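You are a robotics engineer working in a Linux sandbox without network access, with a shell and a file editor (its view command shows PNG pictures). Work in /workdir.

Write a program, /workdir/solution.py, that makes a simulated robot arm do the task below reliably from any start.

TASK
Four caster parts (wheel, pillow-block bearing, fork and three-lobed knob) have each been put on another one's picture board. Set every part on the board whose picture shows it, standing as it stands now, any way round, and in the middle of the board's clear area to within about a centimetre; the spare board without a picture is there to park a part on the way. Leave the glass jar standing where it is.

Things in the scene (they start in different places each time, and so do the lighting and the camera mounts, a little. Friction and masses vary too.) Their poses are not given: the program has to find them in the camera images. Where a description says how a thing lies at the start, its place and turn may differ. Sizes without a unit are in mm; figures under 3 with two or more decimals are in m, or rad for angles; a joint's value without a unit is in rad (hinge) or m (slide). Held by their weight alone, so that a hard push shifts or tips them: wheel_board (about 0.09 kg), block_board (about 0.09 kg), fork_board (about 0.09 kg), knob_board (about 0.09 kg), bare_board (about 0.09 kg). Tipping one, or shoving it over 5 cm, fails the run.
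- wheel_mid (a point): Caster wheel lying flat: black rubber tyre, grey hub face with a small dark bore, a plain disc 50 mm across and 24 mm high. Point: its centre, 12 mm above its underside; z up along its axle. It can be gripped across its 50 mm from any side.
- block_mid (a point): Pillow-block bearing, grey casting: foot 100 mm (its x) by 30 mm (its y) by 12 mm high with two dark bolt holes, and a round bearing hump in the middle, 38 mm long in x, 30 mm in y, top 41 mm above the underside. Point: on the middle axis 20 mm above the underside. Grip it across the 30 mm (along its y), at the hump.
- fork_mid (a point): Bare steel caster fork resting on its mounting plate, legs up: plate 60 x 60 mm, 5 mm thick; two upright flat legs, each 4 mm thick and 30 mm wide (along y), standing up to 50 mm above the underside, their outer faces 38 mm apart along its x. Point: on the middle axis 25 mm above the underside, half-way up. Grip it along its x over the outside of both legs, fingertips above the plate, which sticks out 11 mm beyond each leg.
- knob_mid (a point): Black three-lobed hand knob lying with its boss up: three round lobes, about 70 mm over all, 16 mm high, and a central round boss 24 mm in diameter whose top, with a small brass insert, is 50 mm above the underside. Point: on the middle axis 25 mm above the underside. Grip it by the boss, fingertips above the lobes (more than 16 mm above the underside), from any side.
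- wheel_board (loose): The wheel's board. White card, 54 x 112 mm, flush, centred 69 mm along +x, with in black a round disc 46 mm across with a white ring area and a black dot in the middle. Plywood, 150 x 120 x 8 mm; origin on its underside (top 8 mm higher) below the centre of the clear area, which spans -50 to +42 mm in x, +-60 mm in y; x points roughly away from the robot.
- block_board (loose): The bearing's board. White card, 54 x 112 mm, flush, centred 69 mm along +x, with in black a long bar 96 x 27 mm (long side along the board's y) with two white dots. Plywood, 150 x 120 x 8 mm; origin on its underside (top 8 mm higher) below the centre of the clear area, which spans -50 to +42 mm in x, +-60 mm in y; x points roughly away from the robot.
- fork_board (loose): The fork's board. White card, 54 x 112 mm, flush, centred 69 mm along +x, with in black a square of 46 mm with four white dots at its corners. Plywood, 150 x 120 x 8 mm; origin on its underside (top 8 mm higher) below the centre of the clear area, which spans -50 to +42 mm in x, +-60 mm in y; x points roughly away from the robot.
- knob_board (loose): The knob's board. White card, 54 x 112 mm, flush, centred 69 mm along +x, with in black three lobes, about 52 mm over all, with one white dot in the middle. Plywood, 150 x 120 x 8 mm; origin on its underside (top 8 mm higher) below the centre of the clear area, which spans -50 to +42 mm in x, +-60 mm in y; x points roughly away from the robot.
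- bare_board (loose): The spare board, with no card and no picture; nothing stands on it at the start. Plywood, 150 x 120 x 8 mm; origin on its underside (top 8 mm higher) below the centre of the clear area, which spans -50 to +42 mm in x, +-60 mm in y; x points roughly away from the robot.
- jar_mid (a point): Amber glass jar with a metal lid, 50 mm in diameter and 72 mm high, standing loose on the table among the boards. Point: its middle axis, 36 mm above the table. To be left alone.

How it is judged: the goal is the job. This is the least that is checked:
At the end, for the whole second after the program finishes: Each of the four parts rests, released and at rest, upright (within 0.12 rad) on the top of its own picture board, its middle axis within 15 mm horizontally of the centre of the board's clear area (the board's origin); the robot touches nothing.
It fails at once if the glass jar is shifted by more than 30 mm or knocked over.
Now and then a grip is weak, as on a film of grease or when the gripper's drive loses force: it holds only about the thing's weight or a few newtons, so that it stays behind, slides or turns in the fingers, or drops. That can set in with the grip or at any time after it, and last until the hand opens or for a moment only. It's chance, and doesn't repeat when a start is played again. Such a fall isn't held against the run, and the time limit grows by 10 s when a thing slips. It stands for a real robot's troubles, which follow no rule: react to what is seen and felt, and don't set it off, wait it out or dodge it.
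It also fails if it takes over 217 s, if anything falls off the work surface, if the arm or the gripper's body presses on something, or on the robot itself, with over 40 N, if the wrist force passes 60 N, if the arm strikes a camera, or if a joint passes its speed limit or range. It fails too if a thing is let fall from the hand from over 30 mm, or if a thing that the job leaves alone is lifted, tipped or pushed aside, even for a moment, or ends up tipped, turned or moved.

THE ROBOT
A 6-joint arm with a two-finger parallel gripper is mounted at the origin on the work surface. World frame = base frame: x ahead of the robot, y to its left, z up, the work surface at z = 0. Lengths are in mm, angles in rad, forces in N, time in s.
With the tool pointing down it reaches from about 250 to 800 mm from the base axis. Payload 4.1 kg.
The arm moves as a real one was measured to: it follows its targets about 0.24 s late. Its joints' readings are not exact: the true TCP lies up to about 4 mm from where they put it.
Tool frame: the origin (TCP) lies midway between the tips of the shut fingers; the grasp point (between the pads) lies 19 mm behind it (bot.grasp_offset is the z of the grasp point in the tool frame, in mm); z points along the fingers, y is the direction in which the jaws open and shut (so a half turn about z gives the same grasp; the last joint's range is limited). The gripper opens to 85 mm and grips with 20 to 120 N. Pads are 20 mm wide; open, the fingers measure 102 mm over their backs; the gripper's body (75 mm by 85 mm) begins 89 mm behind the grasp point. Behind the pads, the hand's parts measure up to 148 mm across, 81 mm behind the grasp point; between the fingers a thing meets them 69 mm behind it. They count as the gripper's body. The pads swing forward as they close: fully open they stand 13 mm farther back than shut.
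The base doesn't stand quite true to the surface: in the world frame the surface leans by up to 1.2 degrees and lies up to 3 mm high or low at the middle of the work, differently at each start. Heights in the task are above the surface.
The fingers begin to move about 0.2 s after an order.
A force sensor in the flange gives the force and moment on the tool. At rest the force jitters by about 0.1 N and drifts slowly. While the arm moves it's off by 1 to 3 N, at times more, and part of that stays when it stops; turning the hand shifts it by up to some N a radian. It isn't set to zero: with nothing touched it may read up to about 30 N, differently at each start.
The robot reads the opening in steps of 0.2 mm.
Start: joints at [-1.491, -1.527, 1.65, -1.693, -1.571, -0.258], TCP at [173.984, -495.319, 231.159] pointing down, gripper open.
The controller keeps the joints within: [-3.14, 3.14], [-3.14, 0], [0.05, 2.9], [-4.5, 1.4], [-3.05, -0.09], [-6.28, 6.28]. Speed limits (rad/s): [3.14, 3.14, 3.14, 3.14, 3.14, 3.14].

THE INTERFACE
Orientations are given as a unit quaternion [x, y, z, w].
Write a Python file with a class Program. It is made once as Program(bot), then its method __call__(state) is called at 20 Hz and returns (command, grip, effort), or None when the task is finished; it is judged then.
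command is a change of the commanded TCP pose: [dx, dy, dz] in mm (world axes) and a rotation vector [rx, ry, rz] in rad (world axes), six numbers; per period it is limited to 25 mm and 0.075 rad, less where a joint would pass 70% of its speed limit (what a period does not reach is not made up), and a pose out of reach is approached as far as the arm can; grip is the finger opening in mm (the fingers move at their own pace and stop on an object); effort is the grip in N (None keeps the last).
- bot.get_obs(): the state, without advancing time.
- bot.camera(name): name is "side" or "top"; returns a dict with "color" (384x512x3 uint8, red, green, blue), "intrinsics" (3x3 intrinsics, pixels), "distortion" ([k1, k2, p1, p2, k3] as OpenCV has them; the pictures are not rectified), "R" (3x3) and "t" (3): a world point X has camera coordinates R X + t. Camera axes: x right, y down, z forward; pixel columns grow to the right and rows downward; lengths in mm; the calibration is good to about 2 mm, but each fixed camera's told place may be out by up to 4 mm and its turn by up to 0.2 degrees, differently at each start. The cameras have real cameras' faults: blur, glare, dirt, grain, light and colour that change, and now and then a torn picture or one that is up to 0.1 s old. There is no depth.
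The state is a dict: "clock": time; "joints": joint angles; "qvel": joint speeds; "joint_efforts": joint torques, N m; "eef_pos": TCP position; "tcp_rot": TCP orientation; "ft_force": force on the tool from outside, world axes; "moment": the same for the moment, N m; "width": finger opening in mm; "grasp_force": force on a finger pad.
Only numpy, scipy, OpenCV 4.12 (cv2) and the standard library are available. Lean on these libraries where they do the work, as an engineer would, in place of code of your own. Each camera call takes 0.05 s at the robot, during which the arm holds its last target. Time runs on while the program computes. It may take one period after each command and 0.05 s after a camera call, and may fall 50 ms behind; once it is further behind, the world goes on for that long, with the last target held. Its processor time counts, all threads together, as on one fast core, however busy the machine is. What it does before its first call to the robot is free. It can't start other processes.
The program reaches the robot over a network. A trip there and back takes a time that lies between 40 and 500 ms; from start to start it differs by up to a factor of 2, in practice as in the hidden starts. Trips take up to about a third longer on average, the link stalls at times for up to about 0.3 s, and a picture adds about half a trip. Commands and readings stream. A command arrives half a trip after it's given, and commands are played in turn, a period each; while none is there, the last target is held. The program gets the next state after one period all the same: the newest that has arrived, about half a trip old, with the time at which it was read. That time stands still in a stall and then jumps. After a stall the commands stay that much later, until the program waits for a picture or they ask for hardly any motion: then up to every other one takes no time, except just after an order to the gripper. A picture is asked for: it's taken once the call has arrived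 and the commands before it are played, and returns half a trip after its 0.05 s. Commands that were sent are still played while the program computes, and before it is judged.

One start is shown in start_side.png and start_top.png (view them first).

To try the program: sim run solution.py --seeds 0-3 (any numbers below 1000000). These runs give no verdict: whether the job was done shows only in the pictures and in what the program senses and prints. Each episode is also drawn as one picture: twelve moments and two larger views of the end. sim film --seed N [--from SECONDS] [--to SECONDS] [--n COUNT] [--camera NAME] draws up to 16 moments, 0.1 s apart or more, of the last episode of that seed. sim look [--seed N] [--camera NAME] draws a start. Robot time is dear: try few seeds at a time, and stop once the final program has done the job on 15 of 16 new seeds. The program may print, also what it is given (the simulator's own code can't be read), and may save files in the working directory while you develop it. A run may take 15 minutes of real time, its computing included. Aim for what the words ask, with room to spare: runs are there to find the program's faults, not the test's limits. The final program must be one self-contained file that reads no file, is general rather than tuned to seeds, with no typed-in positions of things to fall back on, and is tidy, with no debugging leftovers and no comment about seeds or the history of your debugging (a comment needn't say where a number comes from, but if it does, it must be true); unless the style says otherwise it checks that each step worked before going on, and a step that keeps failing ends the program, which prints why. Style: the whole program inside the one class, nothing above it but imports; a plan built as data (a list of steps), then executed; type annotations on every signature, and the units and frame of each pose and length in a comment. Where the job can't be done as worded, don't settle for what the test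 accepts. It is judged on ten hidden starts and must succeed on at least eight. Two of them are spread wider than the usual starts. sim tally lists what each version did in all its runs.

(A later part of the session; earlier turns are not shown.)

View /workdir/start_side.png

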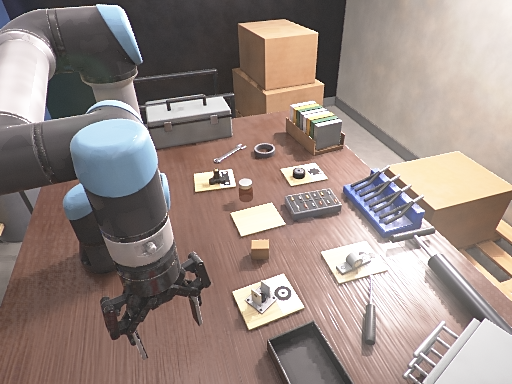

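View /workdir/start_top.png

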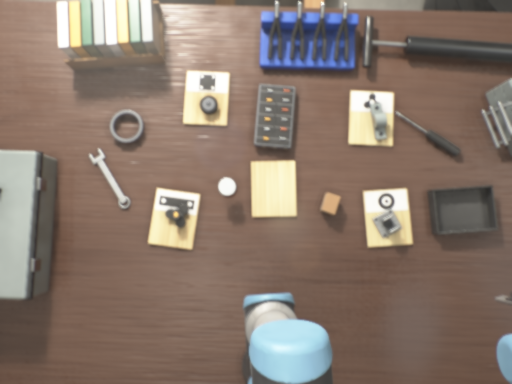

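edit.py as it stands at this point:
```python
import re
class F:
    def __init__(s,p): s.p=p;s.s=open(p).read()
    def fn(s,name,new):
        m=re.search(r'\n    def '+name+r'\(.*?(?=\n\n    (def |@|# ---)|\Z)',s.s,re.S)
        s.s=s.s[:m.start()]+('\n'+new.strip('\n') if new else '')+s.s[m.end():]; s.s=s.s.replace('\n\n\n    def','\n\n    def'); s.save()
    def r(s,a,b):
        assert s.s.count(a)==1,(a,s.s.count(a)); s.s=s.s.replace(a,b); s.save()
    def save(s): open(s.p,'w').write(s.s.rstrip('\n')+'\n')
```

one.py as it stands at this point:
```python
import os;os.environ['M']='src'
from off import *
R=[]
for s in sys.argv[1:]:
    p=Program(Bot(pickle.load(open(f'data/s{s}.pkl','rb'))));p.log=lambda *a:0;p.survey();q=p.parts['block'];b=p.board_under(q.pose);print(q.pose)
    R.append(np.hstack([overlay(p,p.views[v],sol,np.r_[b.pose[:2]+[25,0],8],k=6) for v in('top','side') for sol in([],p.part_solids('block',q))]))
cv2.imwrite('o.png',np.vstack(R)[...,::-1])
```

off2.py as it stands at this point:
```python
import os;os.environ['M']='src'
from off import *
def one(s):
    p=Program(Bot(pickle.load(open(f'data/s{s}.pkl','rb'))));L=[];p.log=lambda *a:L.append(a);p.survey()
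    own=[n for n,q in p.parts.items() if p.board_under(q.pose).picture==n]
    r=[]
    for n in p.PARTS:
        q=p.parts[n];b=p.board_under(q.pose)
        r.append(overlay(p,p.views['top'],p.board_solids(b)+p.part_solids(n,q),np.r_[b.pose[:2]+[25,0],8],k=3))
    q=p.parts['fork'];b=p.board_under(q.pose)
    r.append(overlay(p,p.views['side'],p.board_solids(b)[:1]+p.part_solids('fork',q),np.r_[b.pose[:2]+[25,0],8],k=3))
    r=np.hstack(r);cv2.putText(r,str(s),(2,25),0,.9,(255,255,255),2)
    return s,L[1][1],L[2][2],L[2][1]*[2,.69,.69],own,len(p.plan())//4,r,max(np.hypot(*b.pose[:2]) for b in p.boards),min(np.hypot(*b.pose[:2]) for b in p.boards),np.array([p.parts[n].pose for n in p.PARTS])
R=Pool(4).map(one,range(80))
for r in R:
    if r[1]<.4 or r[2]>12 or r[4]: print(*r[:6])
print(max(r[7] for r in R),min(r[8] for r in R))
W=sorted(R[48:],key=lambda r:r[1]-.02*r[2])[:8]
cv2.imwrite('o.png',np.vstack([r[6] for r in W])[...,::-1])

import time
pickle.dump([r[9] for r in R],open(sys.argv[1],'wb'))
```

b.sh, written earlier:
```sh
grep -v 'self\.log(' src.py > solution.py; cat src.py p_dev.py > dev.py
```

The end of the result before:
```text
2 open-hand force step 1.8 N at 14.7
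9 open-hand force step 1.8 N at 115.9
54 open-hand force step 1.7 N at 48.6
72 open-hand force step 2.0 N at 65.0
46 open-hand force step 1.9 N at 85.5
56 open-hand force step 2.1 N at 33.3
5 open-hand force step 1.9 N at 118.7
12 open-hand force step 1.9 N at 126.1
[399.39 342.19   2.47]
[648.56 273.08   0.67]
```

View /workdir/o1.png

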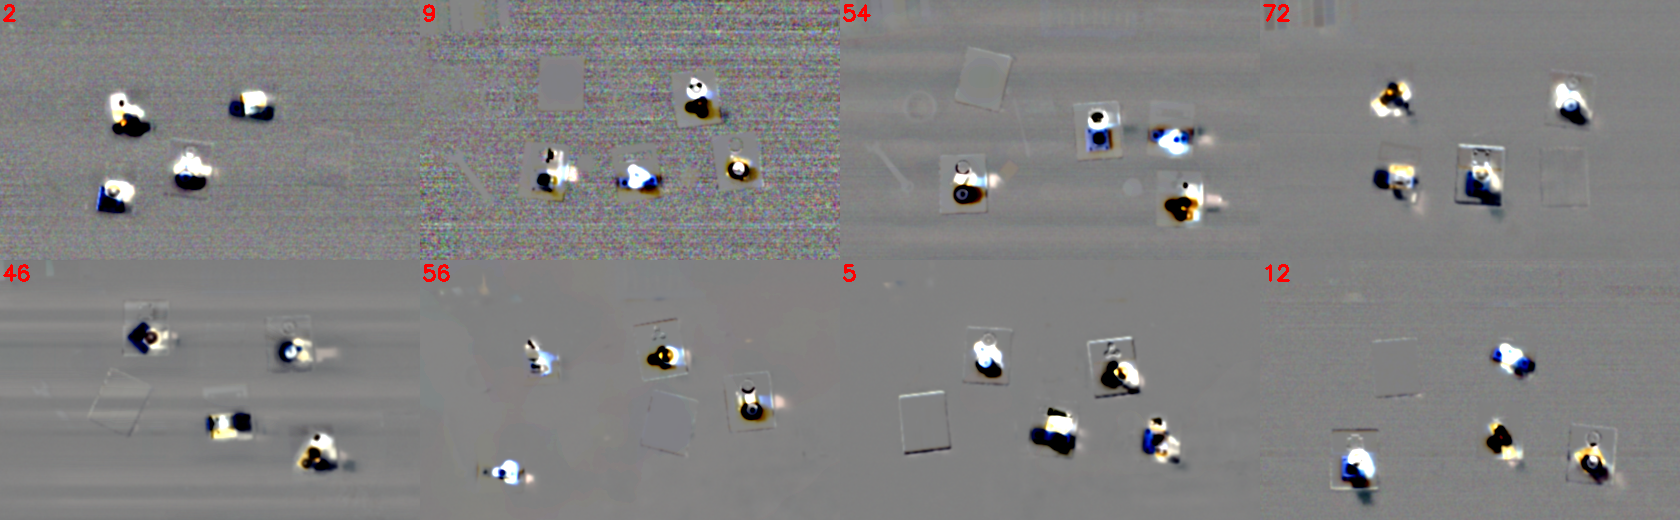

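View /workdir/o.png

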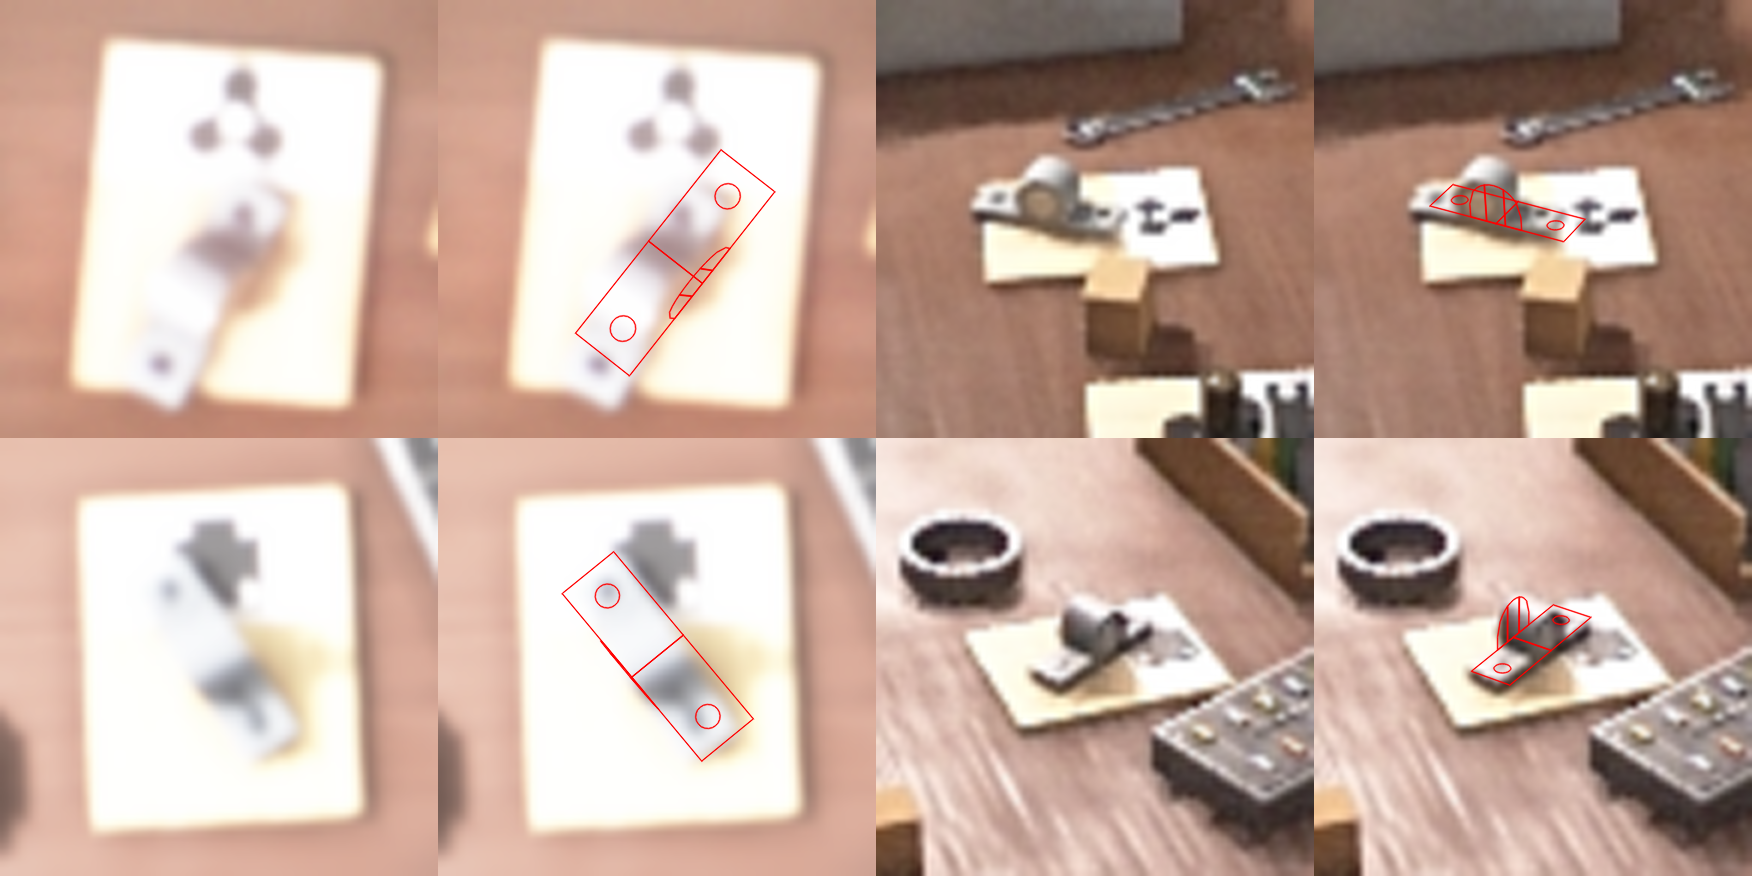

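```bash
cd /workdir; python3 - <<'E'
from edit import F
f=F('src.py')
f.r('''        """The part fitted in both views; the fork, which from above hides a quarter turn, is tried both ways."""
        ground, shape = self.ground_near(part.pose, name), self.part_shape[name]
        starts = [part.pose + [0, 0, turn] for turn in ((0, np.pi / 2) if name == "fork" else (0,))]
''','''        """The part fitted in both views, starting also from the poses that it is easily mistaken for."""
        ground, shape = self.ground_near(part.pose, name), self.part_shape[name]
        lookalikes = {"fork": [[0, 0, np.pi / 2]], "block": [[-16, 0, 0], [16, 0, 0]]}  # mm, mm, rad in its frame
        starts = [part.pose + self.turn(part.pose[2]) @ shift for shift in [[0, 0, 0], *lookalikes.get(name, [])]]
''')
E
bash b.sh; python3 one.py 37 56;  OMP_NUM_THREADS=1 python3 off2.py new2.pkl >/dev/null; python3 - <<'E'
import pickle,numpy as np
a,b=(np.array(pickle.load(open(f,'rb'))) for f in('new.pkl','new2.pkl'))
d=np.linalg.norm((a-b)[...,:2],axis=2)
for s in np.where(d.max(1)>2)[0]: print(s,d[s].round(1),a[s,3].round(2),b[s,3].round(2))
E
python3 one.py 37 59
```

View /workdir/o.png

```text
[386.62 352.67   2.51]
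[648.51 272.49   0.68]
37 [ 0.   0.   0.  16.5] [399.39 342.19   2.47] [386.62 352.67   2.51]
57 [0.  0.  0.  2.8] [ 6.7389e+02 -5.2130e+01 -1.0000e-01] [ 6.7419e+02 -5.4900e+01 -6.0000e-02]
78 [0.  0.  0.  2.2] [ 487.5  -281.06    0.73] [ 488.81 -279.25    0.71]
[386.62 352.67   2.51]
[480.57  61.22   0.2 ]
```

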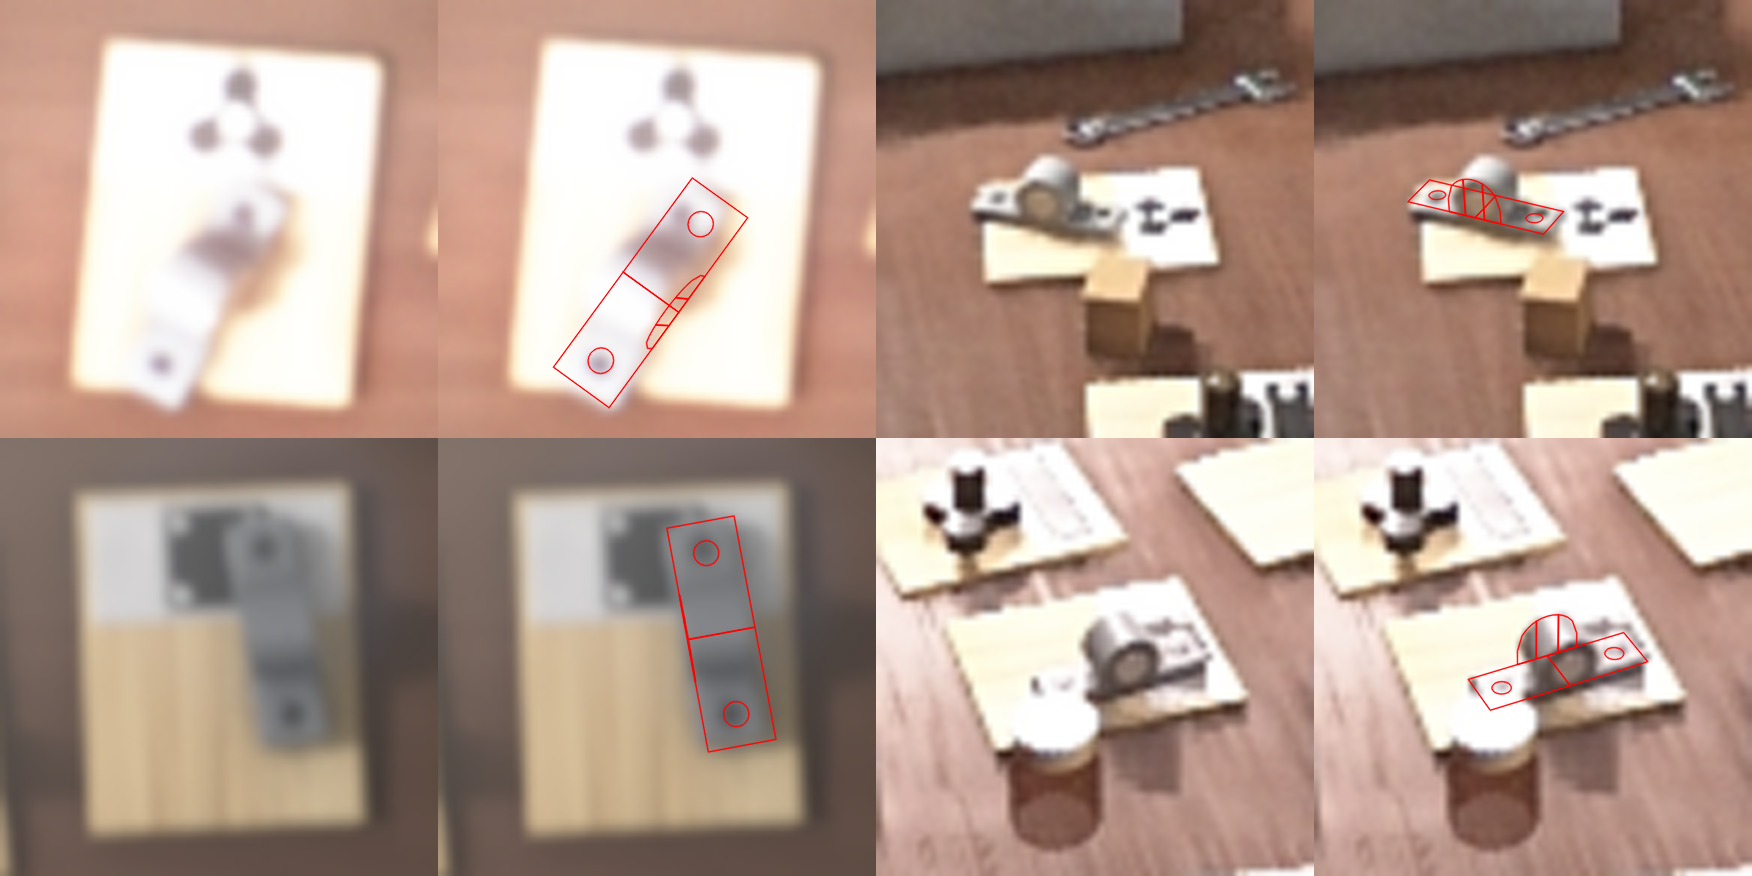

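```bash
cd /workdir; python3 - <<'E'
import ast
s=open('solution.py').read();t=ast.parse(s)
print([type(n).__name__ for n in t.body], len(s.splitlines()), max(map(len,s.splitlines())), 'log(' in s.replace('np.log(',''))
for n in ast.walk(t):
    if isinstance(n,ast.Lambda): print('lambda')
    if isinstance(n,ast.FunctionDef):
        if n.returns is None or any(a.annotation is None and a.arg!='self' for a in n.args.args): print('unannotated',n.name)
        if s.count(n.name)<2: print('unused',n.name)
E
sim run solution.py --seeds 1000-1007 | tee f1.txt
```

```text
['Import', 'ImportFrom', 'ImportFrom', 'ImportFrom', 'ImportFrom', 'Import', 'Import', 'ImportFrom', 'ImportFrom', 'ClassDef'] 932 120 False
unused __init__
unused __call__
seed 1000: ran (125.48 s, 11.13 s of it while the program computed)
  peaks (forces smoothed over 0.04 s; joint_speed as a share of its limit): {'wrist_N': 27.66, 'joint_speed': 0.61}
  printed:
    Done at 124 s: each part was seen in the middle of its own board.
seed 1001: ran (120.21 s, 10.18 s of it while the program computed)
  peaks (forces smoothed over 0.04 s; joint_speed as a share of its limit): {'wrist_N': 23.45, 'joint_speed': 0.51}
  printed:
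    Done at 119 s: each part was seen in the middle of its own board.
seed 1002: ran (116.66 s, 11.34 s of it while the program computed)
  peaks (forces smoothed over 0.04 s; joint_speed as a share of its limit): {'wrist_N': 24.55, 'joint_speed': 0.37}
  printed:
    Done at 115 s: each part was seen in the middle of its own board.
seed 1003: ran (108.77 s, 10.7 s of it while the program computed)
  peaks (forces smoothed over 0.04 s; joint_speed as a share of its limit): {'wrist_N': 19.89, 'joint_speed': 0.54}
  printed:
    Done at 107 s: each part was seen in the middle of its own board.
seed 1004: ran (149.62 s, 11.18 s of it while the program computed)
  peaks (forces smoothed over 0.04 s; joint_speed as a share of its limit): {'wrist_N': 35.65, 'joint_speed': 0.6}
  printed:
    At 66 s the fork slipped out as it was lifted.
    Done at 148 s: each part was seen in the middle of its own board.
seed 1005: ran (118.06 s, 10.45 s of it while the program computed)
  peaks (forces smoothed over 0.04 s; joint_speed as a share of its limit): {'wrist_N': 25.98, 'joint_speed': 0.6}
  printed:
    Done at 117 s: each part was seen in the middle of its own board.
seed 1006: ran (126.47 s, 12.77 s of it while the program computed)
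  peaks (forces smoothed over 0.04 s; joint_speed as a share of its limit): {'wrist_N': 19.4, 'joint_speed': 0.51}
  printed:
    Done at 125 s: each part was seen in the middle of its own board.
seed 1007: ran (118.26 s, 9.88 s of it while the program computed)
  peaks (forces smoothed over 0.04 s; joint_speed as a share of its limit): {'wrist_N': 27.46, 'joint_speed': 0.56}
  printed:
    Done at 117 s: each part was seen in the middle of its own board.
seed 1000 drawn, picture: /workdir/pics/film_122_1000.png
seed 1001 drawn, picture: /workdir/pics/film_122_1001.png
seed 1002 drawn, picture: /workdir/pics/film_122_1002.png
seed 1003 drawn, picture: /workdir/pics/film_122_1003.png
seed 1004 drawn, picture: /workdir/pics/film_122_1004.png
seed 1005 drawn, picture: /workdir/pics/film_122_1005.png
seed 1006 drawn, picture: /workdir/pics/film_122_1006.png
seed 1007 drawn, picture: /workdir/pics/film_122_1007.png
8 run
```

```bash
cd /workdir; sim run solution.py --seeds 1008-1015 | tee f2.txt; cat > ends.py <<'E'
import cv2,glob,sys,numpy as np
T=[]
for s in range(int(sys.argv[1]),int(sys.argv[1])+8):
    im=cv2.imread(sorted(glob.glob(f'pics/film_*_{s}.png'))[-1])
    r=cv2.resize(np.hstack([im[725:1005,100:540],im[790:1070,760:1060]]),None,fx=1.35,fy=1.35,interpolation=cv2.INTER_CUBIC);cv2.putText(r,str(s),(2,370),0,.8,(255,255,255),2);T.append(r)
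cv2.imwrite(sys.argv[2],np.vstack([np.hstack(T[k:k+2]) for k in range(0,8,2)]))
E
python3 ends.py 1000 o.png; python3 ends.py 1008 o1.png
```

View /workdir/o.png

View /workdir/o1.png

```text
seed 1008: ran (113.24 s, 10.23 s of it while the program computed)
  peaks (forces smoothed over 0.04 s; joint_speed as a share of its limit): {'wrist_N': 16.6, 'joint_speed': 0.51}
  printed:
    Done at 112 s: each part was seen in the middle of its own board.
seed 1009: ran (116.27 s, 10.35 s of it while the program computed)
  peaks (forces smoothed over 0.04 s; joint_speed as a share of its limit): {'wrist_N': 20.36, 'joint_speed': 0.52}
  printed:
    Done at 115 s: each part was seen in the middle of its own board.
seed 1010: ran (109.65 s, 10.12 s of it while the program computed)
  peaks (forces smoothed over 0.04 s; joint_speed as a share of its limit): {'wrist_N': 17.58, 'joint_speed': 0.56}
  printed:
    Done at 108 s: each part was seen in the middle of its own board.
seed 1011: ran (129.86 s, 10.7 s of it while the program computed)
  peaks (forces smoothed over 0.04 s; joint_speed as a share of its limit): {'wrist_N': 43.32, 'joint_speed': 0.46}
  printed:
    Done at 128 s: each part was seen in the middle of its own board.
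seed 1012: ran (153.09 s, 11.38 s of it while the program computed)
  peaks (forces smoothed over 0.04 s; joint_speed as a share of its limit): {'wrist_N': 26.12, 'joint_speed': 0.56}
  printed:
    At 68 s the grip on the fork weakened, so it was put back.
    Done at 152 s: each part was seen in the middle of its own board.
seed 1013: ran (119.17 s, 11.57 s of it while the program computed)
  peaks (forces smoothed over 0.04 s; joint_speed as a share of its limit): {'wrist_N': 22.37, 'joint_speed': 0.5}
  printed:
    At 92 s the fork slipped out as it was lifted.
    Done at 118 s: each part was seen in the middle of its own board.
seed 1014: ran (113.86 s, 9.53 s of it while the program computed)
  peaks (forces smoothed over 0.04 s; joint_speed as a share of its limit): {'wrist_N': 26.19, 'joint_speed': 0.49}
  printed:
    Done at 112 s: each part was seen in the middle of its own board.
seed 1015: ran (128.66 s, 11.33 s of it while the program computed)
  peaks (forces smoothed over 0.04 s; joint_speed as a share of its limit): {'wrist_N': 25.19, 'joint_speed': 0.49}
  printed:
    At 100 s the fork slipped out as it was lifted.
    Done at 127 s: each part was seen in the middle of its own board.
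seed 1008 drawn, picture: /workdir/pics/film_130_1008.png
seed 1009 drawn, picture: /workdir/pics/film_130_1009.png
seed 1010 drawn, picture: /workdir/pics/film_130_1010.png
seed 1011 drawn, picture: /workdir/pics/film_130_1011.png
seed 1012 drawn, picture: /workdir/pics/film_130_1012.png
seed 1013 drawn, picture: /workdir/pics/film_130_1013.png
seed 1014 drawn, picture: /workdir/pics/film_130_1014.png
seed 1015 drawn, picture: /workdir/pics/film_130_1015.png
8 run
```

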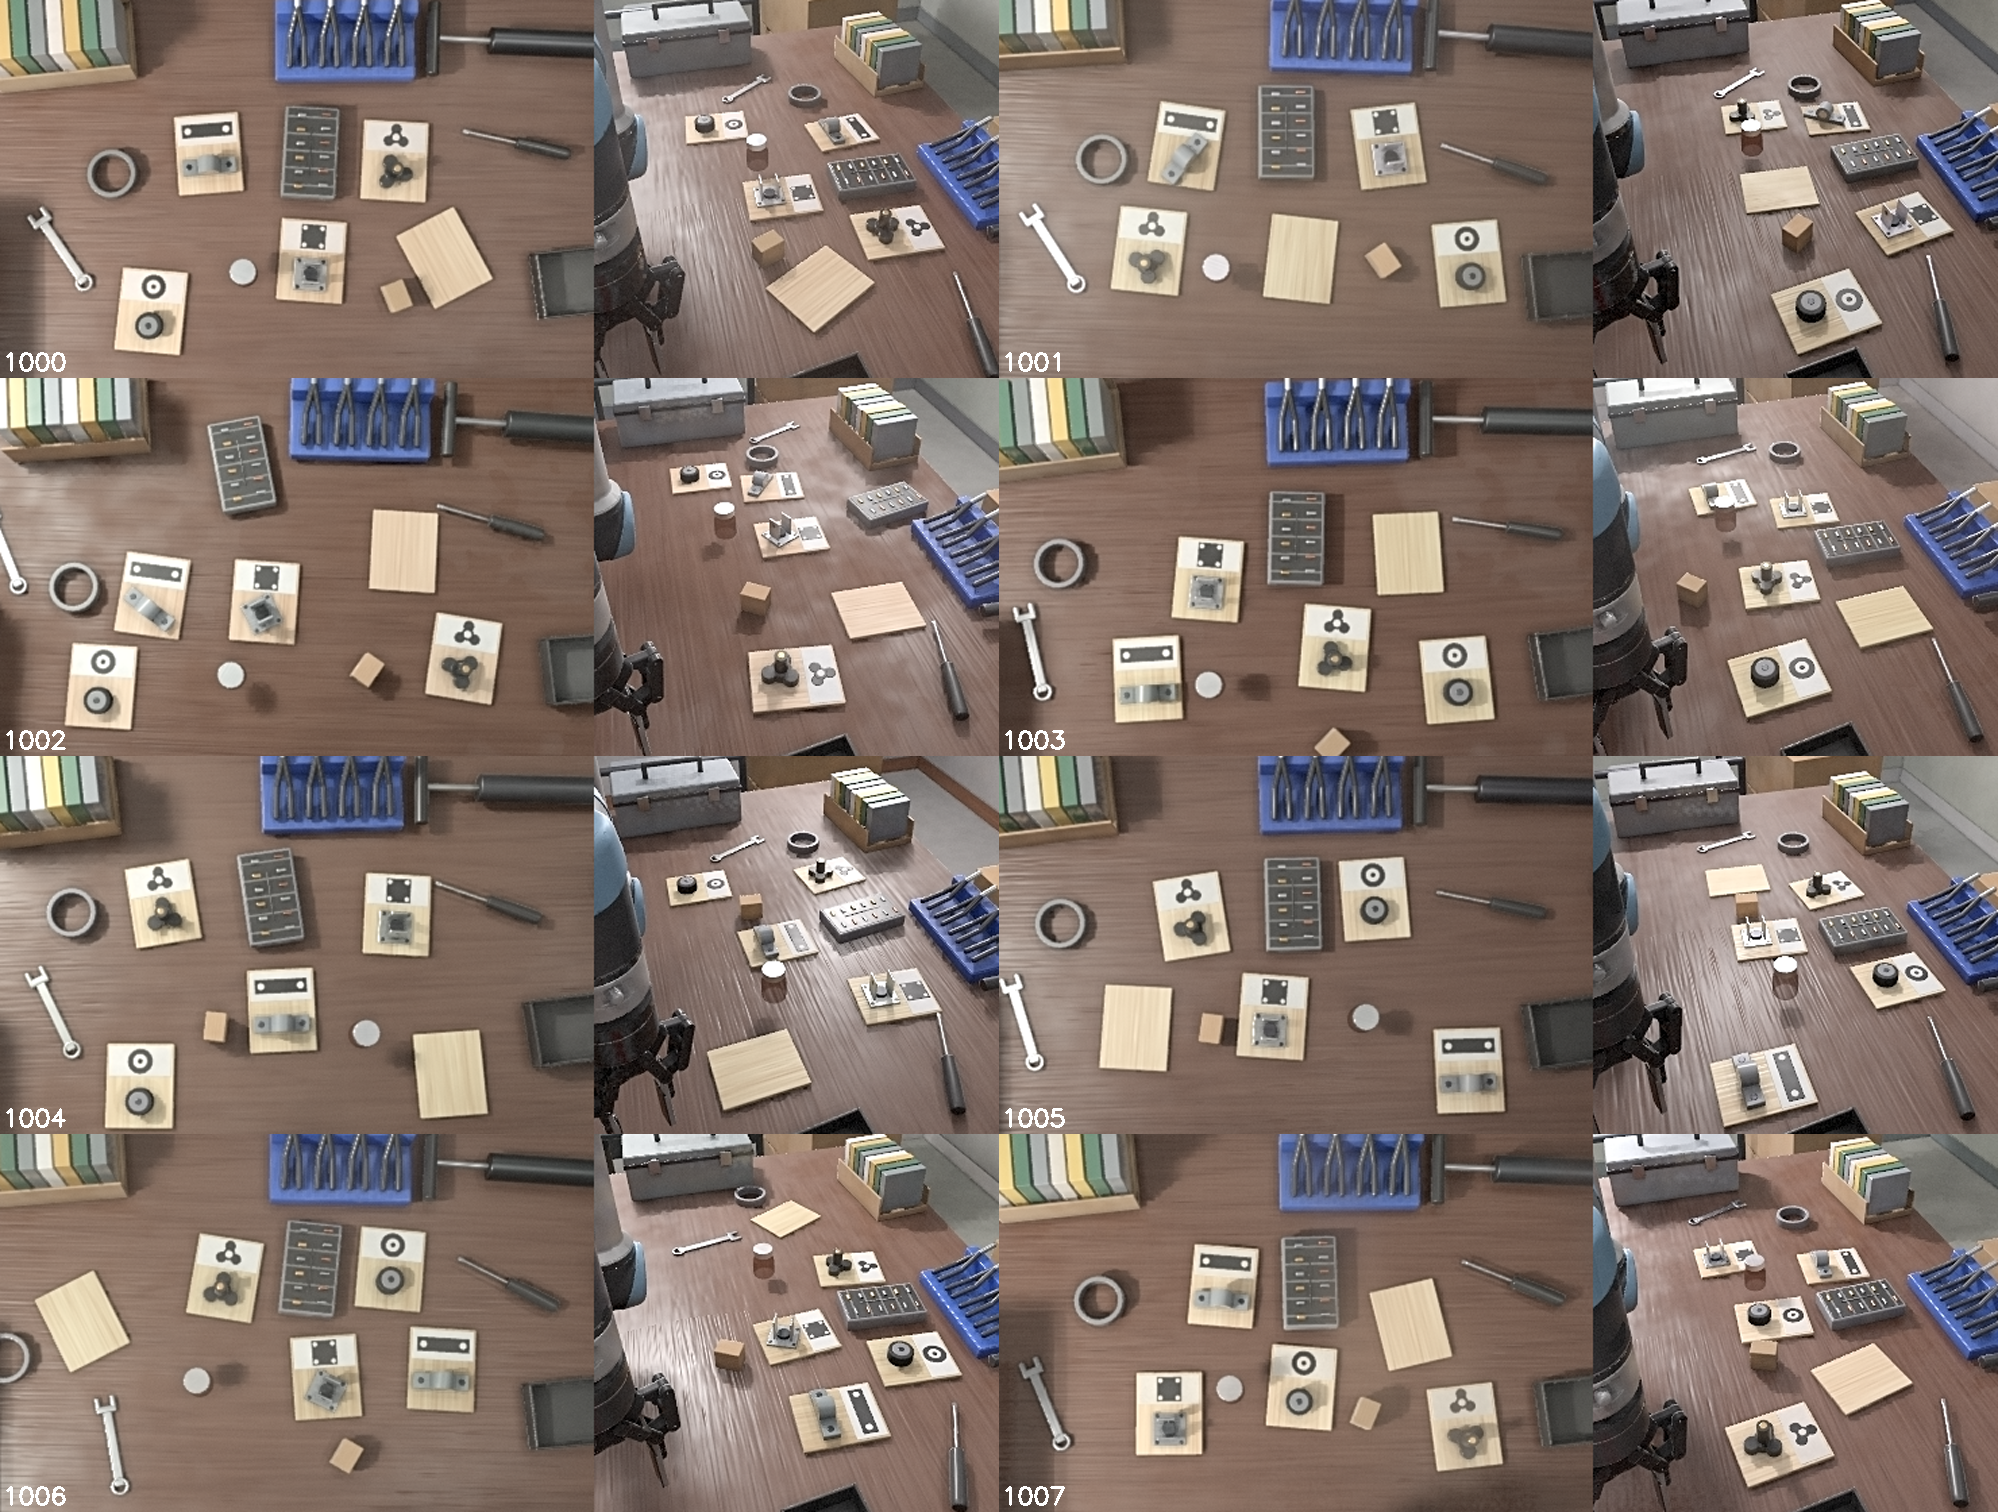

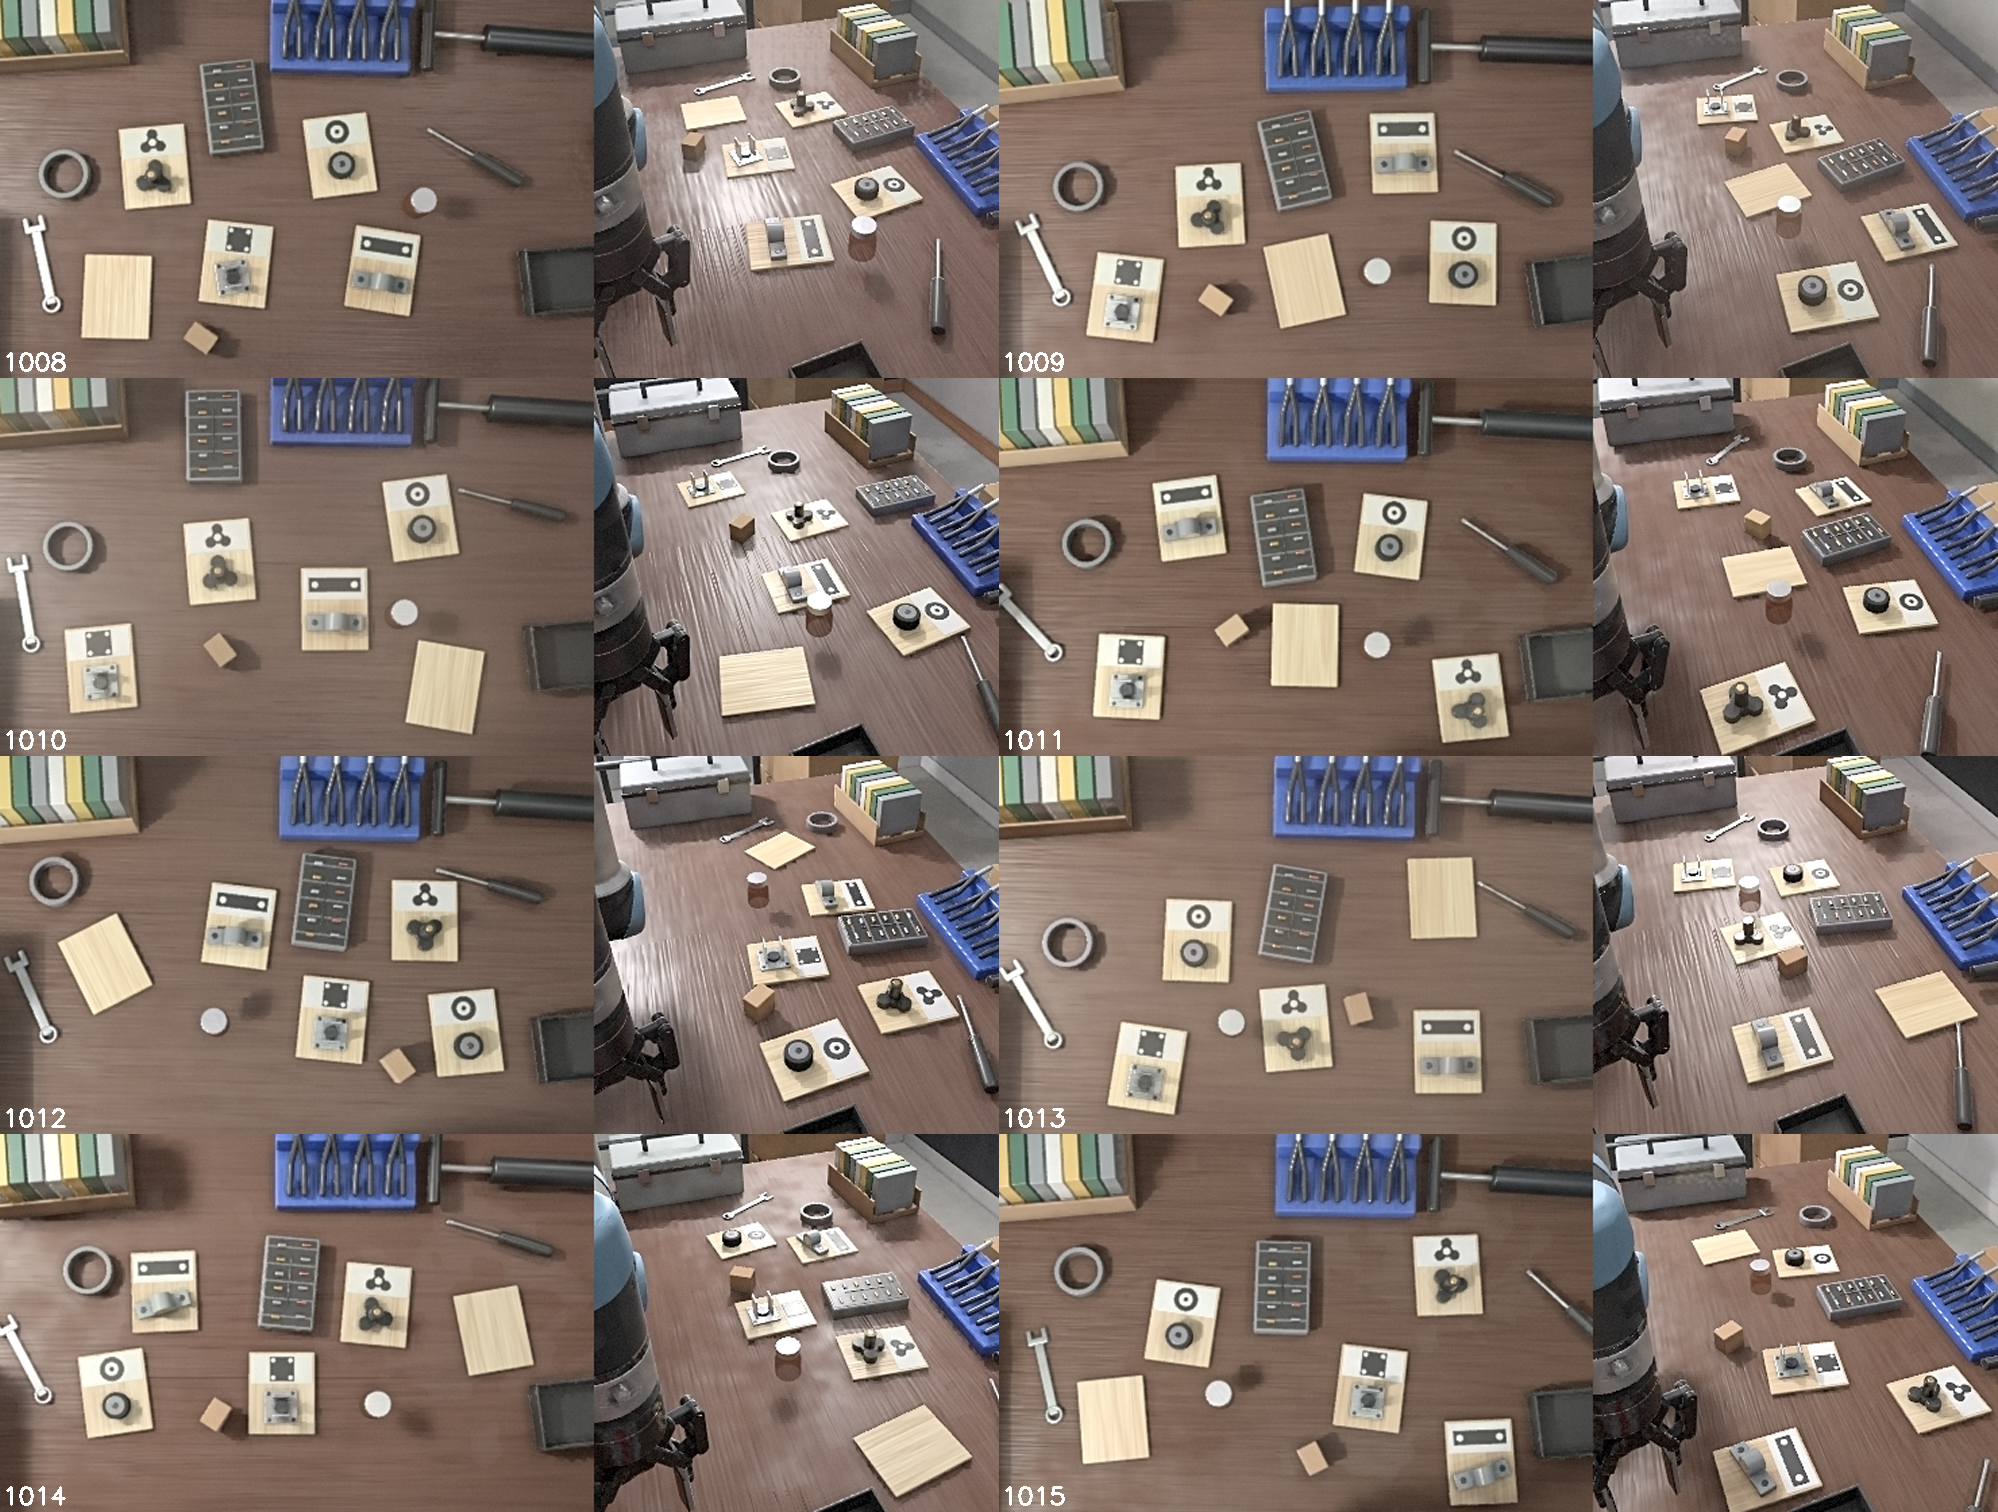

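```bash
cd /workdir; python3 - <<'E'
import subprocess,re,cv2,numpy as np
txt=open('f1.txt').read()+open('f2.txt').read();T=[]
for s,t in re.findall(r'seed (\d+): ran \(([\d.]+) s',txt):
    o=subprocess.run(f'sim film --seed {s} --from 0 --to {float(t)-.2} --n 2 --camera top',shell=True,capture_output=True,text=True).stdout
    im=cv2.imread(o.split()[-1]).astype(np.float32);w=im.shape[1]//2
    d=np.clip(128+2*(im[:,w:]-im[:,:w]),0,255).astype(np.uint8)[30:340,40:540].copy();cv2.putText(d,s,(2,20),0,.7,(0,0,255),2);T.append(d)
cv2.imwrite('o.png',np.vstack([np.hstack(T[k:k+4]) for k in range(0,16,4)]))
E
sim tally | cut -c1-220 | tail -30
```

View /workdir/o.png

```text
version 1, cap.py: 4 runs, on seeds 0-3; peak wrist force 0 N, highest fall 0 mm, largest shift of a thing to be left alone 0 mm
version 2, cap.py: 80 runs, on seeds 0-79; peak wrist force 0 N, highest fall 0 mm, largest shift of a thing to be left alone 0 mm
version 3, dev.py: 2 runs, on seeds 0-1; peak wrist force 34 N, highest fall 0 mm, largest shift of a thing to be left alone 1 mm
version 4, dev.py: 8 runs, on seeds 2-9; peak wrist force 67 N, highest fall 0 mm, largest shift of a thing to be left alone 1 mm
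version 5, dev.py: 1 runs, on seeds 9; peak wrist force 13 N, highest fall 0 mm, largest shift of a thing to be left alone 0 mm
version 6, exp.py: 1 runs, on seeds 7; peak wrist force 56 N, highest fall 0 mm, largest shift of a thing to be left alone 1 mm
version 7, dev.py: 4 runs, on seeds 9-12; peak wrist force 21 N, highest fall 0 mm, largest shift of a thing to be left alone 0 mm
version 8, dev.py: 8 runs, on seeds 2-6,8,13-14; peak wrist force 25 N, highest fall 0 mm, largest shift of a thing to be left alone 2 mm
version 9, exp.py: 2 runs, on seeds 8,13; peak wrist force 22 N, highest fall 65 mm, largest shift of a thing to be left alone 3 mm
version 10, dev.py: 4 runs, on seeds 46,54,56,72; peak wrist force 26 N, highest fall 0 mm, largest shift of a thing to be left alone 0 mm
version 11, solution.py as it stands: 16 runs, on seeds 1000-1015; peak wrist force 43 N, highest fall 0 mm, largest shift of a thing to be left alone 2 mm
```

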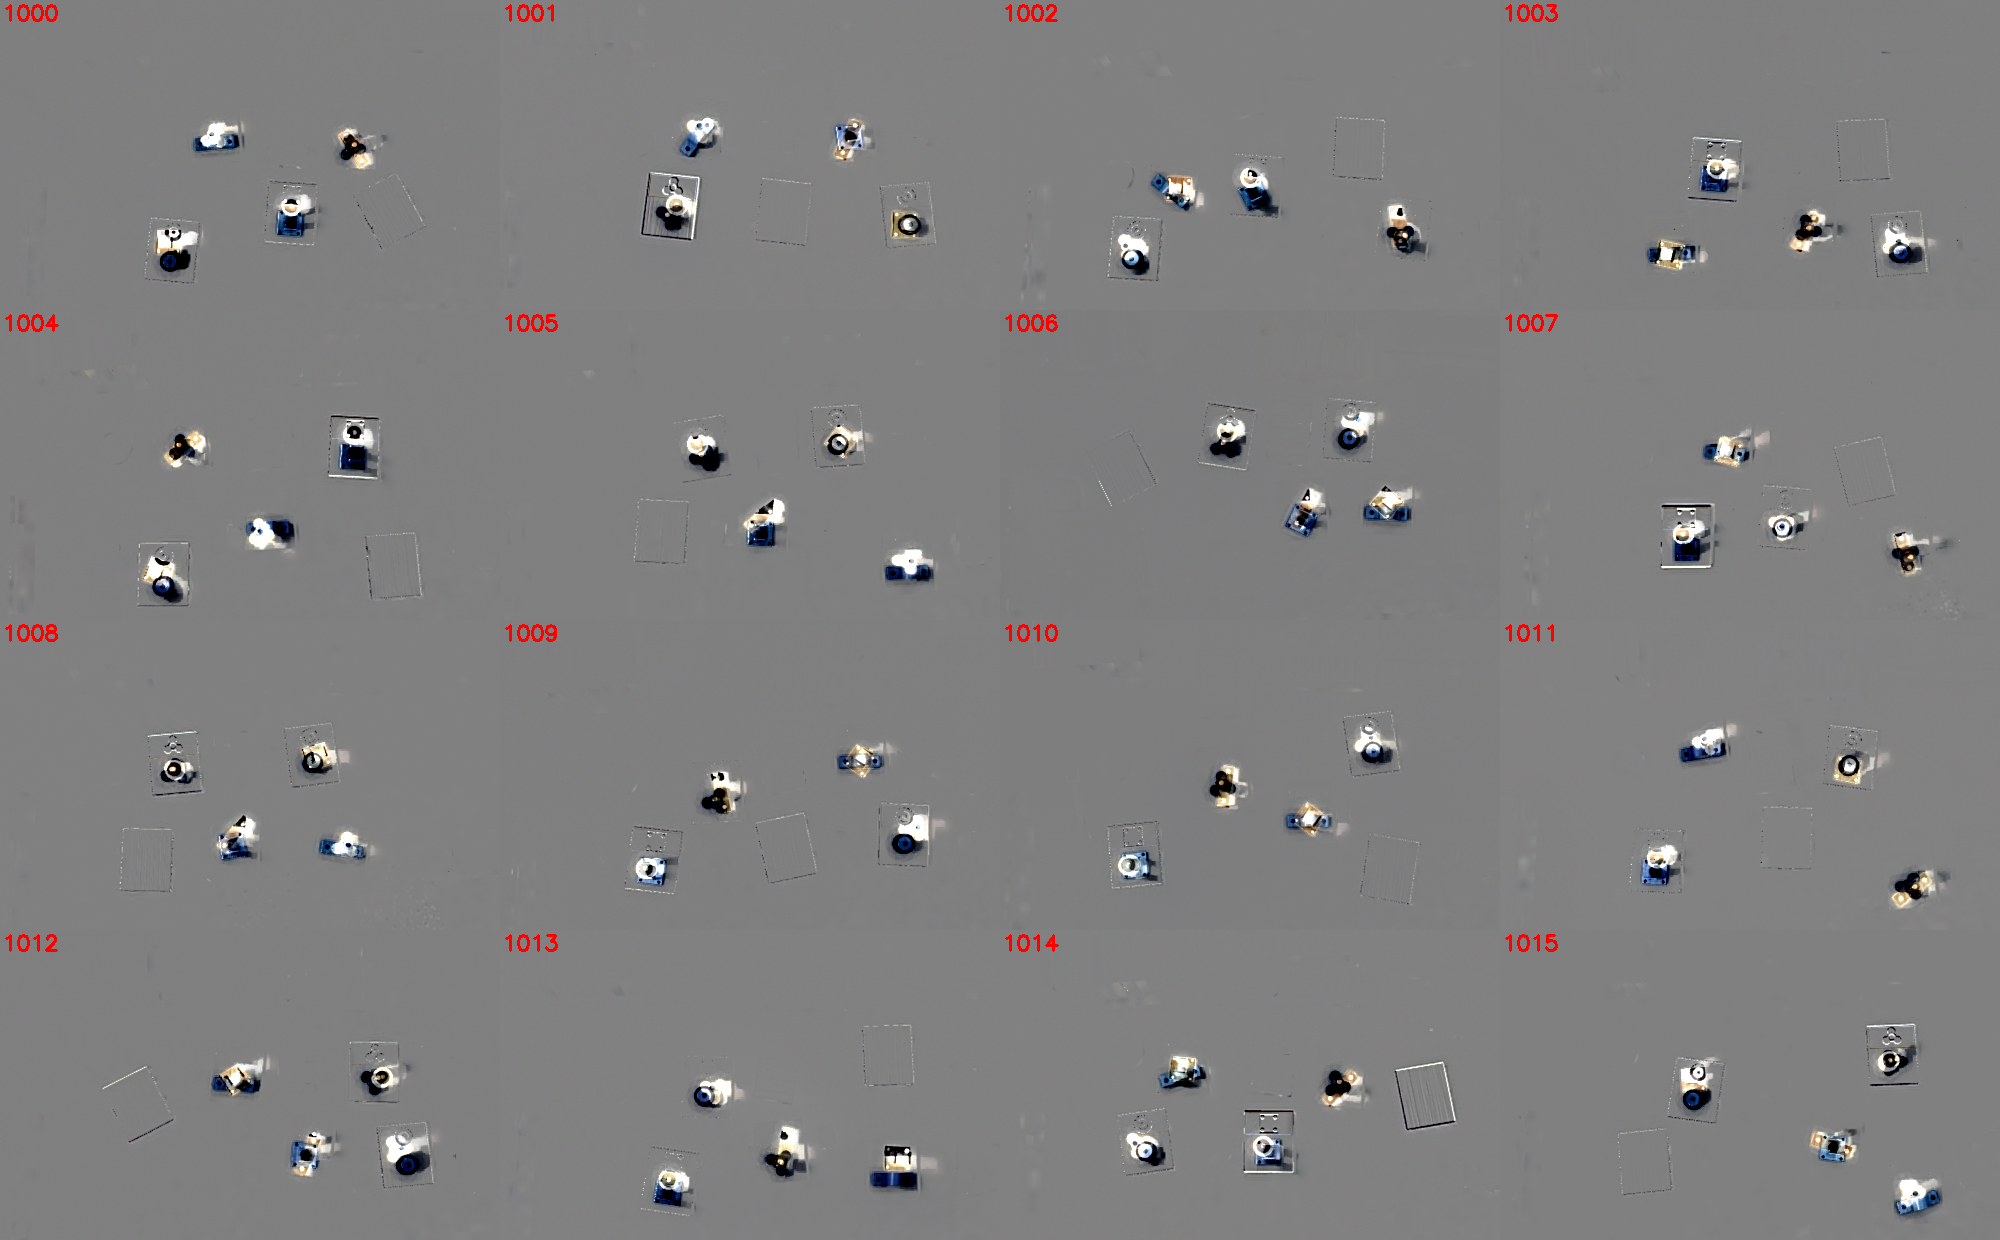

